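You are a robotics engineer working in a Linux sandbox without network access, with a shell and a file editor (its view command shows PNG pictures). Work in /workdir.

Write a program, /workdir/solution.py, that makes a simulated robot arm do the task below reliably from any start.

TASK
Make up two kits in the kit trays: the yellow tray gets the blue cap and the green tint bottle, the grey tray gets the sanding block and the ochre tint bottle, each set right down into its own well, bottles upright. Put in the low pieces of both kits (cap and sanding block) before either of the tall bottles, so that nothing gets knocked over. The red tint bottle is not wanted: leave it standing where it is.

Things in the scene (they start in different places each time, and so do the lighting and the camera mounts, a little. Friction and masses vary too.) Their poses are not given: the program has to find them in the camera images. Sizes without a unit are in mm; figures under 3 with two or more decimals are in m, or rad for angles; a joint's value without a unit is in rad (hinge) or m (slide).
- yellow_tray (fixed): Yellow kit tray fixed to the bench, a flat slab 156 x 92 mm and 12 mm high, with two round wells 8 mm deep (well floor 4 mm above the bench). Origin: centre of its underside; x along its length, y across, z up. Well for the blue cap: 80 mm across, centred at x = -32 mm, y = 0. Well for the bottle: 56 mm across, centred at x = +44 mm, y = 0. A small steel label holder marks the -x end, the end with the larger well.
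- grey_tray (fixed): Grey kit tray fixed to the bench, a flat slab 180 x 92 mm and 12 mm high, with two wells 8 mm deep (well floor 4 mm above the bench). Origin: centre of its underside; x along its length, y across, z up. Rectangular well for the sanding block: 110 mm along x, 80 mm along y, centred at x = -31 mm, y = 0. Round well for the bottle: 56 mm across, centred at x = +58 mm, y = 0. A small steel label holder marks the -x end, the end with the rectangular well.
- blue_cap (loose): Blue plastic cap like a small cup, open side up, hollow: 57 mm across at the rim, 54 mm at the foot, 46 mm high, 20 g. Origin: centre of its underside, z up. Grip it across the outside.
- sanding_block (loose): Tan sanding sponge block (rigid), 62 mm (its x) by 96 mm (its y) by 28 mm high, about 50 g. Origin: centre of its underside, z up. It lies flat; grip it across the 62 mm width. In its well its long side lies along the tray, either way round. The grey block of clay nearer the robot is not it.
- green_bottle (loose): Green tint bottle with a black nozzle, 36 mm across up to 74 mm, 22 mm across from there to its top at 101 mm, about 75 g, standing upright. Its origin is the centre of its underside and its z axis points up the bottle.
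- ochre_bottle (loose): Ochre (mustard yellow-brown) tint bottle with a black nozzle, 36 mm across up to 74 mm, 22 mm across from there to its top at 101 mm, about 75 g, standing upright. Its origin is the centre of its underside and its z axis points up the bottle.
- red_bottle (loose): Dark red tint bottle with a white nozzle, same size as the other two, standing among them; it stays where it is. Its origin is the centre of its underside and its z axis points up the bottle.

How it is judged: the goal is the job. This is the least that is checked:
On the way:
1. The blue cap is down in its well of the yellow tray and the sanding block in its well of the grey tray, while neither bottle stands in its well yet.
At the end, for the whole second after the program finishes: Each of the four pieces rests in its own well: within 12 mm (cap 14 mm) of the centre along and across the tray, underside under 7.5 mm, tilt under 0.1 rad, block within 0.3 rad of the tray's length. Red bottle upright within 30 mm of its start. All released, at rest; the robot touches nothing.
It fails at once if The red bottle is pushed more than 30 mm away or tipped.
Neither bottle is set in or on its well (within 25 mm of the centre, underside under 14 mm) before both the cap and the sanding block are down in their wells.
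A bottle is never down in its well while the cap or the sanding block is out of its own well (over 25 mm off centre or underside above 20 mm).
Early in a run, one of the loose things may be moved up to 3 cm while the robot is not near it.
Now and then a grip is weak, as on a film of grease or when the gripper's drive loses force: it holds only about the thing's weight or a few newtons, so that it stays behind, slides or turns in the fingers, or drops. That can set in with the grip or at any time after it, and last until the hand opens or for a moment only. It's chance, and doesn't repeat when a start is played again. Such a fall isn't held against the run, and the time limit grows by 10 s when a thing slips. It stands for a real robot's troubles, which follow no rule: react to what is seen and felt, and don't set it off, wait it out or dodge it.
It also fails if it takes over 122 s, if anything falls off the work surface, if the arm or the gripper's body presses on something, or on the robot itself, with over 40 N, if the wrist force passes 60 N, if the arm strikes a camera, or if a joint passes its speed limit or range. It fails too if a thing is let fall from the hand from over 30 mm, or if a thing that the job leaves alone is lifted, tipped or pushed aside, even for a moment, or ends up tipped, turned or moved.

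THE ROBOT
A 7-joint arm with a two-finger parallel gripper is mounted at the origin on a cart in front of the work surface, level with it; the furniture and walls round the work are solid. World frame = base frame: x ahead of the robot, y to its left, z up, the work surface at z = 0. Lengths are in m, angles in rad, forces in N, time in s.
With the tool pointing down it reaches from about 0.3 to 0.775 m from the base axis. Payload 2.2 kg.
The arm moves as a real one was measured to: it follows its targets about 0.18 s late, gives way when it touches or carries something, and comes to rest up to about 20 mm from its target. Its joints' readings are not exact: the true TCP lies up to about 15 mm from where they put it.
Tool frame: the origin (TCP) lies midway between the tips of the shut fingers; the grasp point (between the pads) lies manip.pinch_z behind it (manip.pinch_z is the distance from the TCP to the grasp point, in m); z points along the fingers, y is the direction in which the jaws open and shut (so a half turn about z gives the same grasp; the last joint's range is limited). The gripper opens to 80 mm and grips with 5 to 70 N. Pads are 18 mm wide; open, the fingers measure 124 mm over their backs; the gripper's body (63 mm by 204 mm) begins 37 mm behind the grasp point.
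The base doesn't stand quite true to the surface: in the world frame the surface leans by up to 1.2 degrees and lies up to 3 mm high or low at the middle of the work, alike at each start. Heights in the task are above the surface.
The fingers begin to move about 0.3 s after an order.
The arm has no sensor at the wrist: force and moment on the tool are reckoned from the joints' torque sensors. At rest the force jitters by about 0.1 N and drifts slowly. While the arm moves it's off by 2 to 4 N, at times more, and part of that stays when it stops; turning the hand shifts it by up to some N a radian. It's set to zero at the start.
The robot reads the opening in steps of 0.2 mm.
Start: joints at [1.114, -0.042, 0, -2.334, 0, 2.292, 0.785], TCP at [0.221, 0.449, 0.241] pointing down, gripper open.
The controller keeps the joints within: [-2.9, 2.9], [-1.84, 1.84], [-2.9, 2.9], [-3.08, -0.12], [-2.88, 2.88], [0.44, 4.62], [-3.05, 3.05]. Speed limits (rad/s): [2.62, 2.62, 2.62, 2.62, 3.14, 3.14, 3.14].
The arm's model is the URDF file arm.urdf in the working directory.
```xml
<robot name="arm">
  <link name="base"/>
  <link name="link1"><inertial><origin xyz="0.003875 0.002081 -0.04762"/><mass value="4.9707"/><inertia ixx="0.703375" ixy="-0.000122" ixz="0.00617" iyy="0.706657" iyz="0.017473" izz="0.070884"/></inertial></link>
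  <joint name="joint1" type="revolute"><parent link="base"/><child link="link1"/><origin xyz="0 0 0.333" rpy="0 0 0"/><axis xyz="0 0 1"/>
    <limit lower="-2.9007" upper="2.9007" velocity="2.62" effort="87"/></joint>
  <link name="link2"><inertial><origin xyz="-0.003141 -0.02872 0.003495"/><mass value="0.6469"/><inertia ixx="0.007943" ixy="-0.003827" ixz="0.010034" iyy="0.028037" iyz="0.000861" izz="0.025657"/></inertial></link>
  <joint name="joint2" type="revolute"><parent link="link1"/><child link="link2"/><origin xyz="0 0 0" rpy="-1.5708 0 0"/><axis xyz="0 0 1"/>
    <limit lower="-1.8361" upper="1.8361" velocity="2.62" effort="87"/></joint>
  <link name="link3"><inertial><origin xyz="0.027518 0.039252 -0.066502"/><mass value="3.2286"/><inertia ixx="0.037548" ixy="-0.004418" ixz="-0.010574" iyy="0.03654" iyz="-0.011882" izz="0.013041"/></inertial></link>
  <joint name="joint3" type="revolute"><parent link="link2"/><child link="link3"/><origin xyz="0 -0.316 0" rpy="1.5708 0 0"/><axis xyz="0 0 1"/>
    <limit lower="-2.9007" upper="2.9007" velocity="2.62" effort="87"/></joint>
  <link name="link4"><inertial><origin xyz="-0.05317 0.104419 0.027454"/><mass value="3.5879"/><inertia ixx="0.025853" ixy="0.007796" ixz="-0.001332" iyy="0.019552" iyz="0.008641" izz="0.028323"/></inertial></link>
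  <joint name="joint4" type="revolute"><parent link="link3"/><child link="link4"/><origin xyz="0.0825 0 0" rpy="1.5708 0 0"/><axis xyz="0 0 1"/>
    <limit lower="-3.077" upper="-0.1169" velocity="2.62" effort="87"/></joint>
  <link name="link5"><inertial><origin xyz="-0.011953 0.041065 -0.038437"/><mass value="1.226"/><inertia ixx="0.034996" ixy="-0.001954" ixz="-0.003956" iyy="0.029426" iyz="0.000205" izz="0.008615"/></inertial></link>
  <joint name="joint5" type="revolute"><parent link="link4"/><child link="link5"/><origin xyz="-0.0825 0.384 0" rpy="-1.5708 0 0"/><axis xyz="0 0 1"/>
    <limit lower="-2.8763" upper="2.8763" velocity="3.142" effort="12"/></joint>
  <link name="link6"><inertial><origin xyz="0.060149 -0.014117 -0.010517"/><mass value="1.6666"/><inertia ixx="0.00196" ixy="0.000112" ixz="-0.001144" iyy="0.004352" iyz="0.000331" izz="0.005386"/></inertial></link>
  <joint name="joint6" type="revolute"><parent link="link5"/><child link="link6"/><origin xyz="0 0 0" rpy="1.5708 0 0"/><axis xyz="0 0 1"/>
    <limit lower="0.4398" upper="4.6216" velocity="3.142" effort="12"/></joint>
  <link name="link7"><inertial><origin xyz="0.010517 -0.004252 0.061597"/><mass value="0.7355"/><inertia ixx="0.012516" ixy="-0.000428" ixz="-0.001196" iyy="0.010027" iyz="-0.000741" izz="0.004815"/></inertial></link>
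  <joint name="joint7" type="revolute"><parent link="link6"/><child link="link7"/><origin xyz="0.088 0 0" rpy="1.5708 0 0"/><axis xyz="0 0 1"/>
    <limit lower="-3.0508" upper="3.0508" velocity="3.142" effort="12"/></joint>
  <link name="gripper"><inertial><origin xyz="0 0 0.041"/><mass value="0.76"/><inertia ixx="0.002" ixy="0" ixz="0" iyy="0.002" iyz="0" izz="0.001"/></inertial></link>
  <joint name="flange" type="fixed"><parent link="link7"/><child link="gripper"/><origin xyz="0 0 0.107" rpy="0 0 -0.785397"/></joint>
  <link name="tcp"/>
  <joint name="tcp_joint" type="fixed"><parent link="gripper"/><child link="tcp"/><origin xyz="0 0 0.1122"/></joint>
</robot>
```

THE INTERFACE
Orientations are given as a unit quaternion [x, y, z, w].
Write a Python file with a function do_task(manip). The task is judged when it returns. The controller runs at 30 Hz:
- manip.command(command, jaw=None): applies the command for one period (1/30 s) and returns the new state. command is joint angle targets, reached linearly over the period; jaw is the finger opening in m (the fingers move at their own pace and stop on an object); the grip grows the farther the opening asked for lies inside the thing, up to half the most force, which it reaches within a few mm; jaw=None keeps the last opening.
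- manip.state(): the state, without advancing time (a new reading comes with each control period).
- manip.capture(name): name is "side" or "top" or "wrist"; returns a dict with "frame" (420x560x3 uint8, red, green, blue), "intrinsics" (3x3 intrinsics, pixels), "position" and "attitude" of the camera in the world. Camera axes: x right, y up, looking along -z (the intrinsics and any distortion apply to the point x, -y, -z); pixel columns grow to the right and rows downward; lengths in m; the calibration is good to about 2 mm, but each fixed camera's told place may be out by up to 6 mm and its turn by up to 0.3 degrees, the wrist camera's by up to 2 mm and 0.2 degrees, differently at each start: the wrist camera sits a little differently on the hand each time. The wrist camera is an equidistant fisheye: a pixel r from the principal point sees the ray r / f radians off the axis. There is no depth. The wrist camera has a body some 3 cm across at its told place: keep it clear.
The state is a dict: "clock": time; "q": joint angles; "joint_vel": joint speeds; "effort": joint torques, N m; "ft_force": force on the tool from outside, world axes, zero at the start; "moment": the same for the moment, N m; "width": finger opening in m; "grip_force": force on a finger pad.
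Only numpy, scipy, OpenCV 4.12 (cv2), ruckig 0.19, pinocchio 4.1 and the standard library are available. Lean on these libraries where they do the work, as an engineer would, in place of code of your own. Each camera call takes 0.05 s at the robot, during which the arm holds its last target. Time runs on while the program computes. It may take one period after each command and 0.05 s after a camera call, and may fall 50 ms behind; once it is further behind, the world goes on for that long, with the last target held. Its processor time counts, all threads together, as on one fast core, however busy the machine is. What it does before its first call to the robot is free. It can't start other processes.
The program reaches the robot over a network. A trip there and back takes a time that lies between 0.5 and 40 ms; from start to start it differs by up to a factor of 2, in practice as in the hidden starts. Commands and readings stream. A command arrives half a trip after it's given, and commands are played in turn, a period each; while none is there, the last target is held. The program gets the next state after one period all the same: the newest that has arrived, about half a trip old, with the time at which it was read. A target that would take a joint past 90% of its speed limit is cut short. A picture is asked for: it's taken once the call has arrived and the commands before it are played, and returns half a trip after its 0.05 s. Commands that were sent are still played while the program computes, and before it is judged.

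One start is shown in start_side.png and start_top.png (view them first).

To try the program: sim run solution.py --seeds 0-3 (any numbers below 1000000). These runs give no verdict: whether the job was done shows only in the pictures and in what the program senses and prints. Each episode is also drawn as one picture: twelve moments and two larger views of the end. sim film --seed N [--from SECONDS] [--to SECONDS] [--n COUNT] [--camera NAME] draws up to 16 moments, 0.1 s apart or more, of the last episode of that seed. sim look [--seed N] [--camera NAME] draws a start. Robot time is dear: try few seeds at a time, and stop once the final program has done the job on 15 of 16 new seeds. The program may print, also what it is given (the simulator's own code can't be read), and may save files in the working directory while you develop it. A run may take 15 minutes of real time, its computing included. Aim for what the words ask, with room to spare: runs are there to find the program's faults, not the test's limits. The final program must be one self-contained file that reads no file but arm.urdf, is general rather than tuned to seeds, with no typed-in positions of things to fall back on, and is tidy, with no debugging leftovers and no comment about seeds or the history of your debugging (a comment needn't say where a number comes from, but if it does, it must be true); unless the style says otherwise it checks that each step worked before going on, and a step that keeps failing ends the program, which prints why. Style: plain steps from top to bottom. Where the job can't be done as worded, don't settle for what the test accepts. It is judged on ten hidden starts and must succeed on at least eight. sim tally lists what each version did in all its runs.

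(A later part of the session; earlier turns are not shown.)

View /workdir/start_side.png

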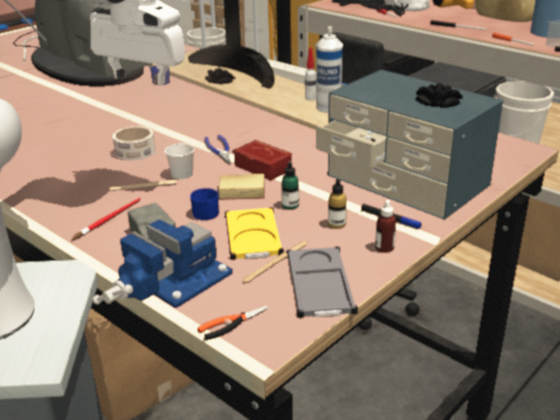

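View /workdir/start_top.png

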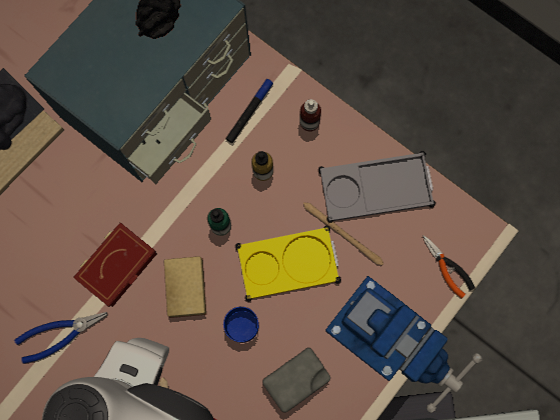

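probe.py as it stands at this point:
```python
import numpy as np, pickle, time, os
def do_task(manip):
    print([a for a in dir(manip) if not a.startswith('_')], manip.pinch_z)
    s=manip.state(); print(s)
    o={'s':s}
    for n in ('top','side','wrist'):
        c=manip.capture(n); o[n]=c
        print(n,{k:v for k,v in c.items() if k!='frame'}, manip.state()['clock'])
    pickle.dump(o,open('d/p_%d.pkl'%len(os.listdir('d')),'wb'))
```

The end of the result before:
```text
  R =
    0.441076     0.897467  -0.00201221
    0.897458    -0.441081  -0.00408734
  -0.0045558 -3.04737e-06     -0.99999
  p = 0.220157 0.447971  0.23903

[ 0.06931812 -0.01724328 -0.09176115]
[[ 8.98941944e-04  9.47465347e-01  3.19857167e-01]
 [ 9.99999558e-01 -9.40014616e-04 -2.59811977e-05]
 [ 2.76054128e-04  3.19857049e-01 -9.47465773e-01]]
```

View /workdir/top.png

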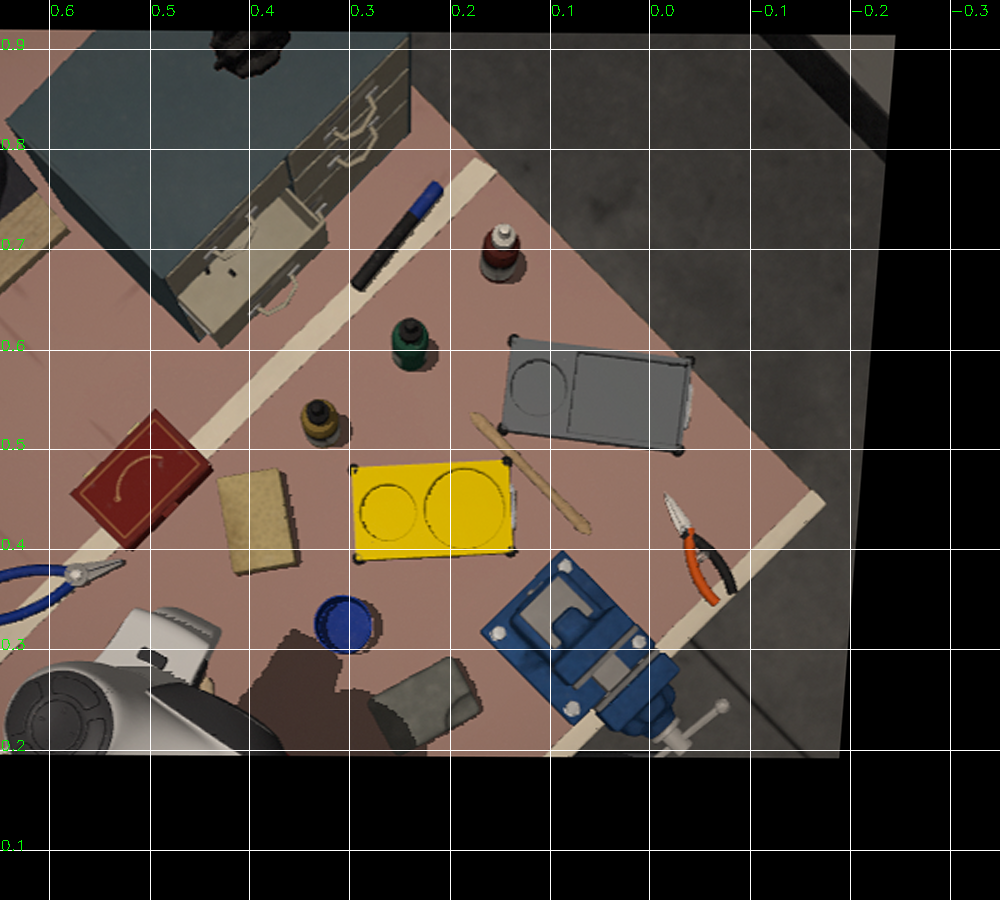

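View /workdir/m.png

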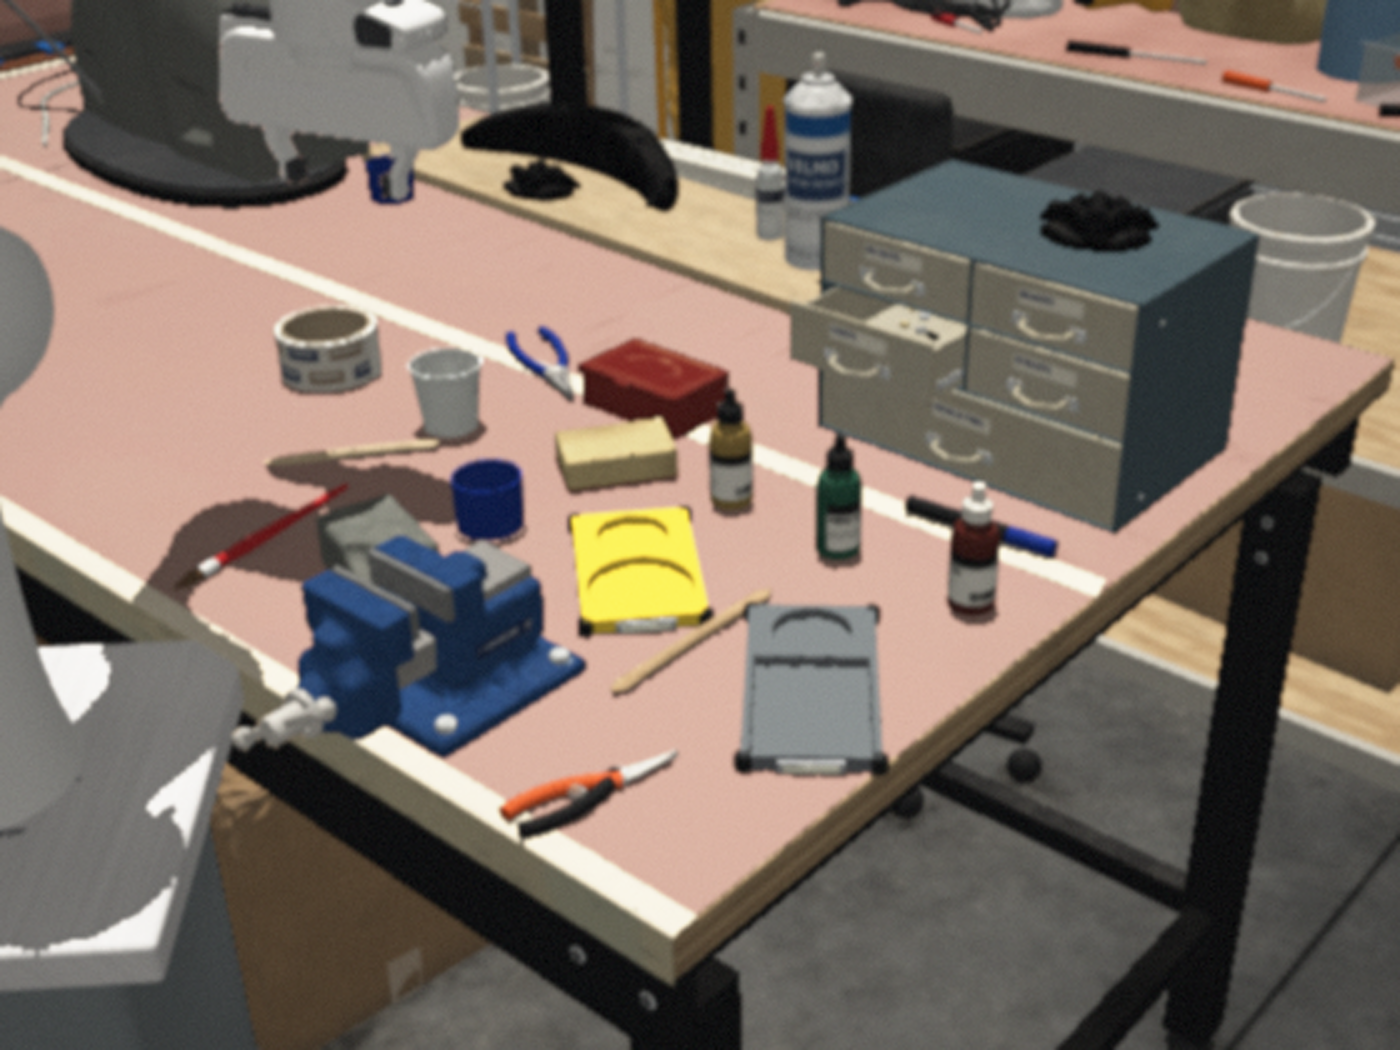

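```bash
cd /workdir; cat > t2.py <<'E'
import pickle,cv2,numpy as np
from scipy.spatial.transform import Rotation as R
o=pickle.load(open('d/p_0.pkl','rb'))
def ray(c,u):
    K=c['intrinsics'];d=np.array([(u[0]-K[0,2])/K[0,0],-(u[1]-K[1,2])/K[0,0],-1]);d=R.from_quat(c['attitude']).apply(d);return d/np.linalg.norm(d)
def tri(xy,us):
    a=o['top']['position'];da=np.r_[xy,0]-a;da/=np.linalg.norm(da);b=o['side']['position'];db=ray(o['side'],np.array(us)/2.5)
    t=np.linalg.lstsq(np.c_[da,-db],b-a,rcond=None)[0];p=a+t[0]*da;q=b+t[1]*db;return ((p+q)/2).round(3),np.linalg.norm(p-q).round(3)
f=lambda c,r:(.95-r/1000,.65-c/1000)
print('drawer L',tri(f(218,347),(792,303)));print('drawer R',tri(f(328,238),(935,350)));print('handle',tri(f(285,305),(855,375)))
print('chest top L',tri(f(167,278),(825,220)));print('chest top R',tri(f(410,35),(1140,303)))
print('box',tri(f(212,467),(727,375)),tri(f(132,548),(582,360)))
print('vise',tri(f(640,642),(560,655)),tri(f(565,565),(560,655)),tri(f(600,608),(530,570)),tri(f(648,655),(480,575)))
print('clay',tri(f(452,660),(420,530)))
c=o['side'];d=ray(c,np.array([450,425])/2.5);print('cup',c['position']-d*c['position'][2]/d[2])
d=ray(c,np.array([447,365])/2.5)
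for z in (.05,.06,.07,.08):print(c['position']-d*(c['position'][2]-z)/d[2])
E
python3 t2.py
cat > probe.py <<'E'
import numpy as np, pickle, time, os, pinocchio as pin
M=pin.buildModelFromUrdf('arm.urdf');D=M.createData();F=M.getFrameId('tcp')
def fk(q):
    pin.framesForwardKinematics(M,D,q);return D.oMf[F].copy()
def down(y): c,s=np.cos(y),np.sin(y);return np.array([[c,s,0],[s,-c,0],[0,0,-1.]])
def ik(p,Rm,q):
    q=q.copy()
    for i in range(4):
        T=fk(q);e=np.r_[p-T.translation,pin.log3(Rm@T.rotation.T)]
        J=pin.computeFrameJacobian(M,D,q,F,pin.LOCAL_WORLD_ALIGNED)
        J=np.vstack([J,[0,0,1,0,0,0,0]]);q+=np.linalg.solve(J,np.r_[e,-q[2]])
    return q
def do_task(manip):
    s=manip.state();o={'log':[],'caps':[]}
    for n in ('top','side'): o[n]=manip.capture(n)
    q=s['q'].copy();T=fk(q);x=np.r_[T.translation,1.114]
    for k,g in enumerate([(.41,.39,.14,0),(.31,.30,.14,0),(.44,.17,.14,1.57),(.55,.02,.14,1.57),(.55,.08,.2,3.5),(.68,.14,.17,3.5),(.60,.23,.17,3.7),(.515,.32,.17,3.9)]):
        g=np.array(g);n=int(30*max(1.2,np.linalg.norm((g-x)[:3])/.15,abs(g[3]-x[3])/1.))
        for i in range(1,n+1):
            t=i/n;t=t**3*(10-15*t+6*t*t);y=x+(g-x)*t;q=ik(y[:3],down(y[3]),q);s=manip.command(q);o['log'].append((q,q,s))
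        x=g;b=np.zeros(7)
        for i in range(40):
            if i==15: print(k,'rest',((fk(s['q']).translation-g[:3])*1000).round(1),((s['q']-q)*1000).round(1),s['ft_force'].round(1))
            if i>=15: b+=.08*(q-s['q'])
            s=manip.command(q+b);o['log'].append((q,q+b,s))
        print(k,'integ',((fk(s['q']).translation-g[:3])*1000).round(1),((s['q']-q)*1000).round(1),(b*1000).round(1))
        c=manip.capture('wrist');c['q']=manip.state()['q'];o['caps'].append(c)
        T=fk(c['q']);print('   cam',(T.rotation.T@(c['position']-T.translation)).round(4))
    pickle.dump(o,open('d/s_%d.pkl'%len(os.listdir('d')),'wb'))
E
```

```text
drawer L (array([0.569, 0.413, 0.133]), np.float64(0.007))
drawer R (array([0.669, 0.314, 0.13 ]), np.float64(0.01))
handle (array([0.617, 0.356, 0.092]), np.float64(0.002))
chest top L (array([0.604, 0.447, 0.193]), np.float64(0.004))
chest top R (array([0.81 , 0.24 , 0.197]), np.float64(0.004))
box (array([0.496, 0.43 , 0.058]), np.float64(0.047)) (array([0.395, 0.508, 0.047]), np.float64(0.001))
vise (array([0.343, 0.022, 0.053]), np.float64(0.076)) (array([0.38 , 0.086, 0.014]), np.float64(0.006)) (array([0.348, 0.065, 0.094]), np.float64(0.029)) (array([0.311, 0.025, 0.115]), np.float64(0.045))
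clay (array([0.282, 0.199, 0.054]), np.float64(0.011))
cup [2.74713597e-01 4.81516443e-01 1.11022302e-16]
[0.27505367 0.50024972 0.05      ]
[0.27740881 0.47792621 0.06      ]
[0.27976395 0.45560271 0.07      ]
[0.2821191  0.43327921 0.08      ]
```

```bash
cd /workdir; sim run probe.py --seeds 4-4; ls d pics; python3 -c "
import pickle,cv2,numpy as np
o=pickle.load(open('d/s_2.pkl','rb'));I=[c['frame'][...,::-1] for c in o['caps']]+[o['top']['frame'][...,::-1]]
cv2.imwrite('m.png',np.vstack([np.hstack(I[i:i+3]) for i in (0,3,6)]))"
```

View /workdir/m.png

```text
seed 4: ran (23.56 s)
  peaks (forces smoothed over 0.04 s; joint_speed as a share of its limit): {'wrist_N': 1.24, 'joint_speed': 0.71}
  printed:
    0 rest [-4.9 -6.4 -3.8] [  3.7  -7.1  -5.6 -20.5   0.    1.6 -23.6] [ 0.4  4.7 -0.2]
    0 integ [ 0.2 -0.5  0.8] [ 3.7 -2.8 -4.3 -2.3  0.   1.6 -0.1] [-7.4 13.1 10.9 26.4 -0.  -3.1 25.4]
       cam [ 0.0693 -0.0169 -0.092 ]
    1 rest [ 2.8 -1.2 -6.8] [ -3.   28.1  -3.4  18.3   0.  -12.1  -7.4] [ 1.   5.3 -0.2]
    1 integ [ 0.2 -0.4  0.4] [-0.2 -1.5 -0.8 -0.6  0.  -0.8 -7.4] [  3.4 -37.7   5.3 -24.7  -0.   12.   14.7]
       cam [ 0.0696 -0.0174 -0.0914]
    2 rest [-6.2 -0.6 -3. ] [  7.6 -10.   -3.9 -28.9   0.   30.2  20.9] [ 1.9 -0.2 -0.9]
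    2 integ [0.2 0.3 0.1] [ 4.6  0.4 -3.9  0.9  0.  -0.2  0.2] [-14.4  14.3   7.9  32.8  -0.  -31.1 -23.3]
       cam [ 0.0695 -0.0175 -0.0919]
    3 rest [-6.1  0.2 -4. ] [  5.2  -9.2  -4.1 -30.6   0.   31.   18.9] [ 1.7 -0.2 -0. ]
    3 integ [0.1 0.5 0.4] [ 5.2 -0.8 -4.1  0.   0.  -0.3  0.6] [-10.4  14.8   8.3  35.9  -0.  -31.7 -20.7]
       cam [ 0.0693 -0.0175 -0.092 ]
    4 rest [ -2.   -1.  -11.1] [ -0.   12.9  -1.2 -16.    0.   30.   17.9] [8.6 2.7 0.3]
    4 integ [-0.  -0.1  1. ] [ 0.7 -2.1 -0.8 -0.   0.  -1.3 -0.1] [ -0.6 -14.2   2.4  16.2  -0.  -31.1 -18.3]
       cam [ 0.0693 -0.0173 -0.0918]
    5 rest [-5.6 -2.7 -5.9] [ -1.6 -12.   -0.6 -37.4   0.   28.8 -23.7] [ 7.   2.3 -0.5]
    5 integ [-0.1 -0.1  0.4] [ 0.4 -1.  -0.6 -0.7  0.  -0.1  0.1] [  2.1  18.6   1.2  45.7  -0.  -30.3  25.5]
       cam [ 0.0696 -0.0173 -0.092 ]
    6 rest [ 0.7  3.2 -8.4] [  3.6  27.2   0.5  24.8   0.  -17.7  21.1] [ 7.7  2.6 -0.2]
    6 integ [-0.5 -0.   1. ] [ 1.5 -3.  -1.2 -2.1  0.  -0.7  0.1] [ -6.5 -31.2   0.4 -29.6  -0.   19.2 -23.2]
       cam [ 0.0691 -0.0171 -0.0918]
    7 rest [ 0.7  2.4 -8.4] [  2.6  28.    0.2  24.1   0.  -17.4   9.2] [7.  4.  0.1]
    7 integ [-1.1  0.8  1. ] [ 2.6 -3.2 -0.5 -2.1  0.  -0.6  7.7] [ -5.3 -32.1  -0.2 -28.6  -0.   18.7 -18.4]
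       cam [ 0.0691 -0.0171 -0.0917]
seed 4 drawn, picture: /workdir/pics/film_3_4.png
1 run
d:
p_0.pkl
p_1.pkl
s_2.pkl

pics:
film_3_4.png
look_1.png
look_2.png
look_3.png
look_4.png
look_5.png
look_6.png
look_7.png
look_8.png
```

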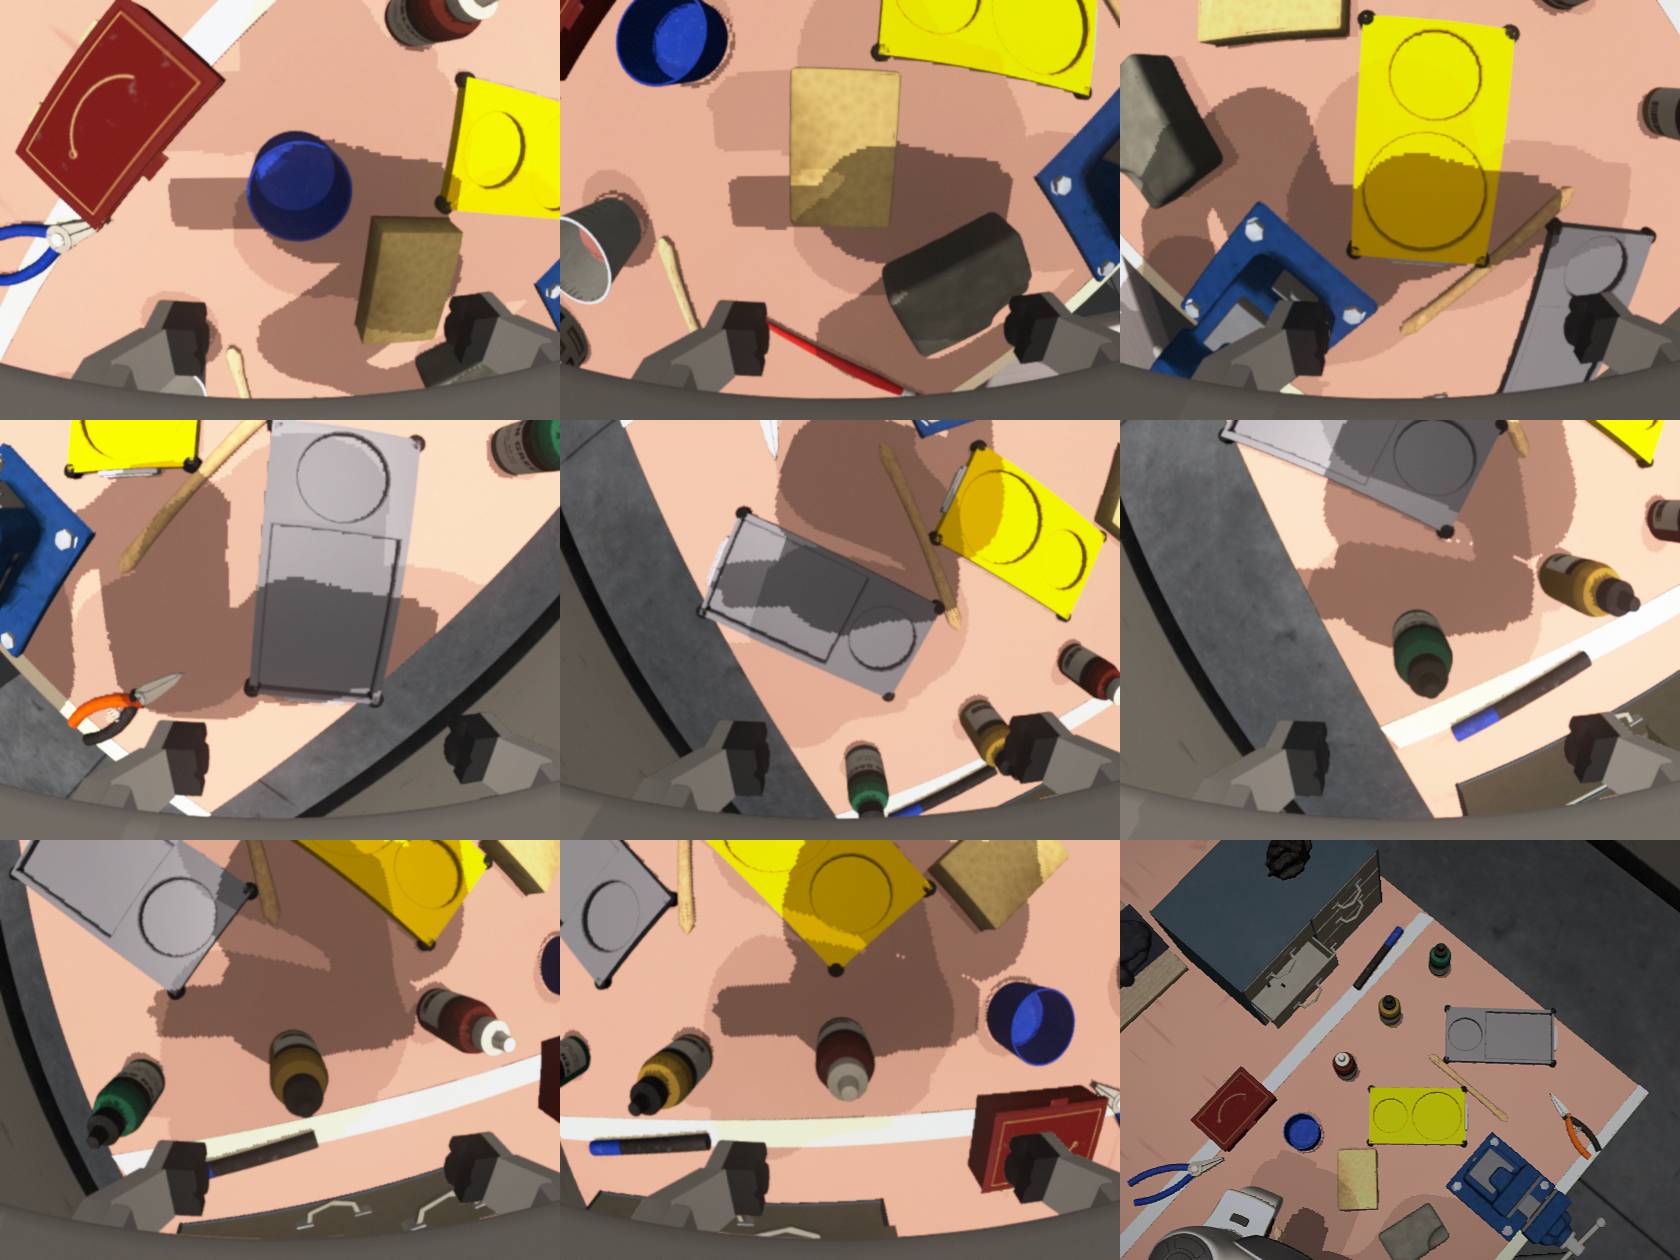

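```bash
cd /workdir; cat > t3.py <<'E'
import pickle,cv2,numpy as np
o=pickle.load(open('d/s_2.pkl','rb'));L=o['log']
qc=np.array([l[1] for l in L]);q=np.array([l[2]['q'] for l in L]);v=np.array([l[2]['joint_vel'] for l in L]);t=np.array([l[2]['clock'] for l in L]);F=np.array([l[2]['ft_force'] for l in L])
v=np.gradient(q,axis=0)*30;a=np.gradient(v,axis=0)*30
for j in range(7):
    m=abs(v[:,j])>.015
    if m.sum()<10: continue
    A=np.c_[v[m,j],np.sign(v[m,j]),np.ones(m.sum()),a[m,j]];e=(qc-q)[m,j];x=np.linalg.lstsq(A,e,rcond=None)[0];print(j+1,x.round(4),np.std(e-A@x).round(4))
im=np.full((1000,1500,3),255,np.uint8)
def pl(y,r,s,c): cv2.polylines(im,[np.c_[np.arange(len(y))*2,r-y*s].astype(np.int32)],0,c,1);cv2.line(im,(0,r),(1500,r),(200,200,200))
for j in range(7): pl((qc-q)[:,j]-.18*v[:,j],60+j*110,1200,(0,0,255));pl(v[:,j],60+j*110,100,(255,0,0))
pl(F[:,2],900,20,(0,0,0));pl(F[:,0],900,5,(0,200,0))
cv2.imwrite('m.png',im)
C=o['caps'];cr=lambda i,x,y:cv2.resize(C[i]['frame'][y:y+130,x:x+130,::-1],None,fx=4,fy=4,interpolation=cv2.INTER_CUBIC)
cv2.imwrite('m2.png',np.vstack([np.hstack([cr(5,400,100),cr(6,400,125),cr(6,60,200)]),np.hstack([cr(6,240,170),cr(0,235,120),cr(3,330,200)])]))
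E
python3 t3.py
```

View /workdir/m.png

View /workdir/m2.png

```text
1 [ 0.157   0.0081 -0.0053  0.0188] 0.0022
2 [ 0.2302  0.0175 -0.0077  0.027 ] 0.0083
4 [0.2322 0.0251 0.0019 0.023 ] 0.0086
6 [ 0.1542  0.0247 -0.0085  0.0177] 0.0061
7 [0.1904 0.0228 0.0019 0.0137] 0.0054
```

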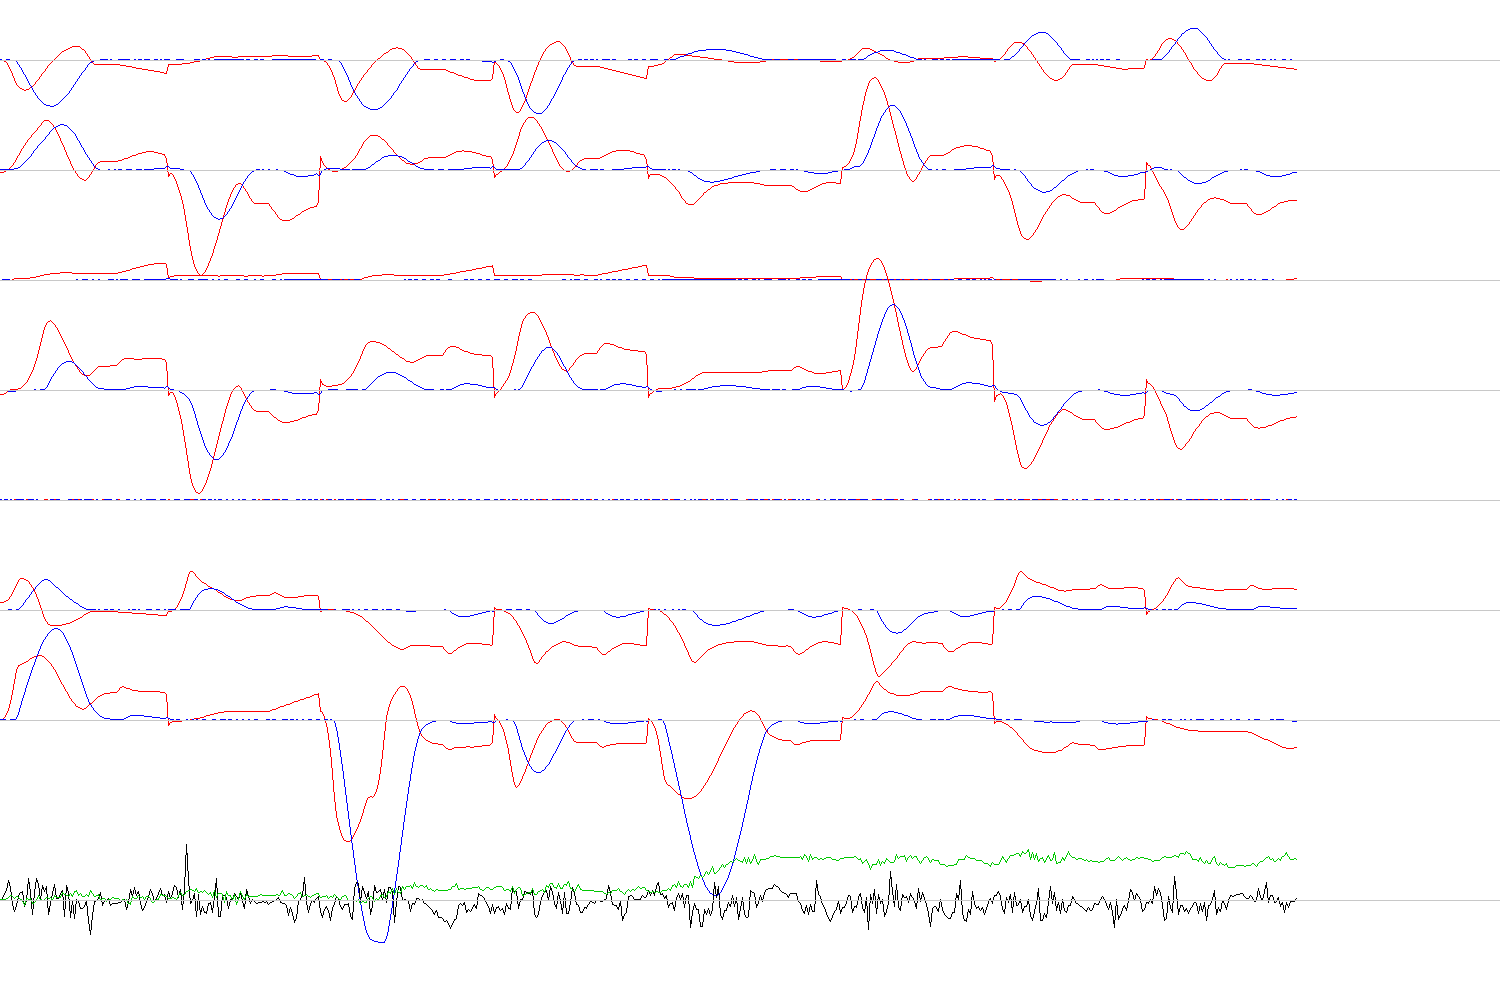

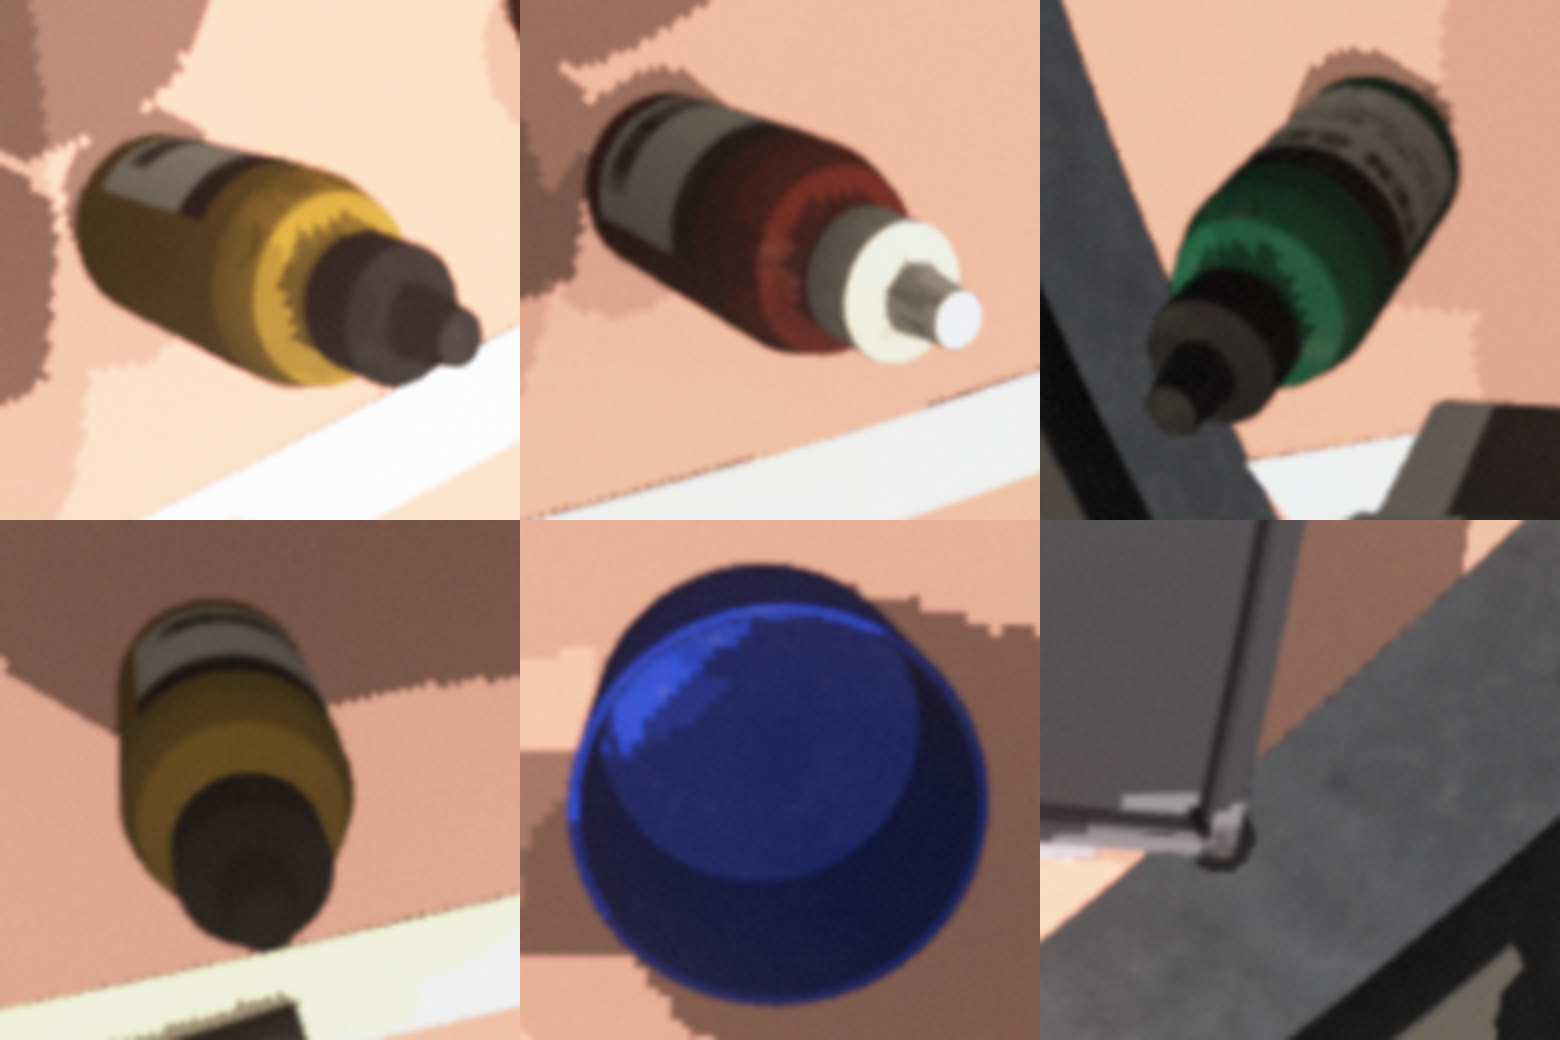

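```bash
cd /workdir; for s in $(seq 6 29); do sim look --seed $s --camera top >/dev/null; done; cat > t4.py <<'E'
import pickle,cv2,numpy as np
I=[cv2.imread(f'pics/look_{i}.png') for i in range(9,33)]
cv2.imwrite('m.png',np.vstack([np.hstack([x[60:400,100:500] for x in I[i:i+6]]) for i in (0,6,12,18)]))
o=pickle.load(open('d/s_2.pkl','rb'))
F=[c['frame'] for c in o['caps']]+[o['top']['frame'],o['side']['frame']]+[pickle.load(open('d/p_0.pkl','rb'))[n]['frame'] for n in('top','wrist')]
out=[]
for f in F:
    l=np.log(cv2.GaussianBlur(f.astype(np.float32),(0,0),.8)+4);a=l[...,0]-l[...,1];b=l[...,2]-l[...,1]
    H,ea,eb=np.histogram2d(a.ravel(),b.ravel(),[np.arange(.1,.7,.02),np.arange(-.6,.2,.02)]);i,j=np.unravel_index(cv2.GaussianBlur(H,(0,0),1).argmax(),H.shape);print(ea[i],eb[j])
    a-=ea[i]+.01;b-=eb[j]+.01
    out.append(np.clip(np.dstack([128+b*300,128+0*a,128+a*300]),0,255).astype(np.uint8))
cv2.imwrite('m2.png',np.vstack([np.hstack(out[i:i+3]) for i in (0,3,6,9)]))
E
python3 t4.py
```

View /workdir/m.png

View /workdir/m2.png

```text
0.24000000000000002 -0.1599999999999996
0.26 -0.1599999999999996
0.24000000000000002 -0.1599999999999996
0.1 -0.13999999999999957
0.18000000000000002 -0.1599999999999996
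0.30000000000000004 -0.1599999999999996
0.2 -0.1599999999999996
0.24000000000000002 -0.1599999999999996
0.26 -0.13999999999999957
0.22000000000000003 -0.11999999999999955
0.26 -0.11999999999999955
0.28 -0.13999999999999957
```

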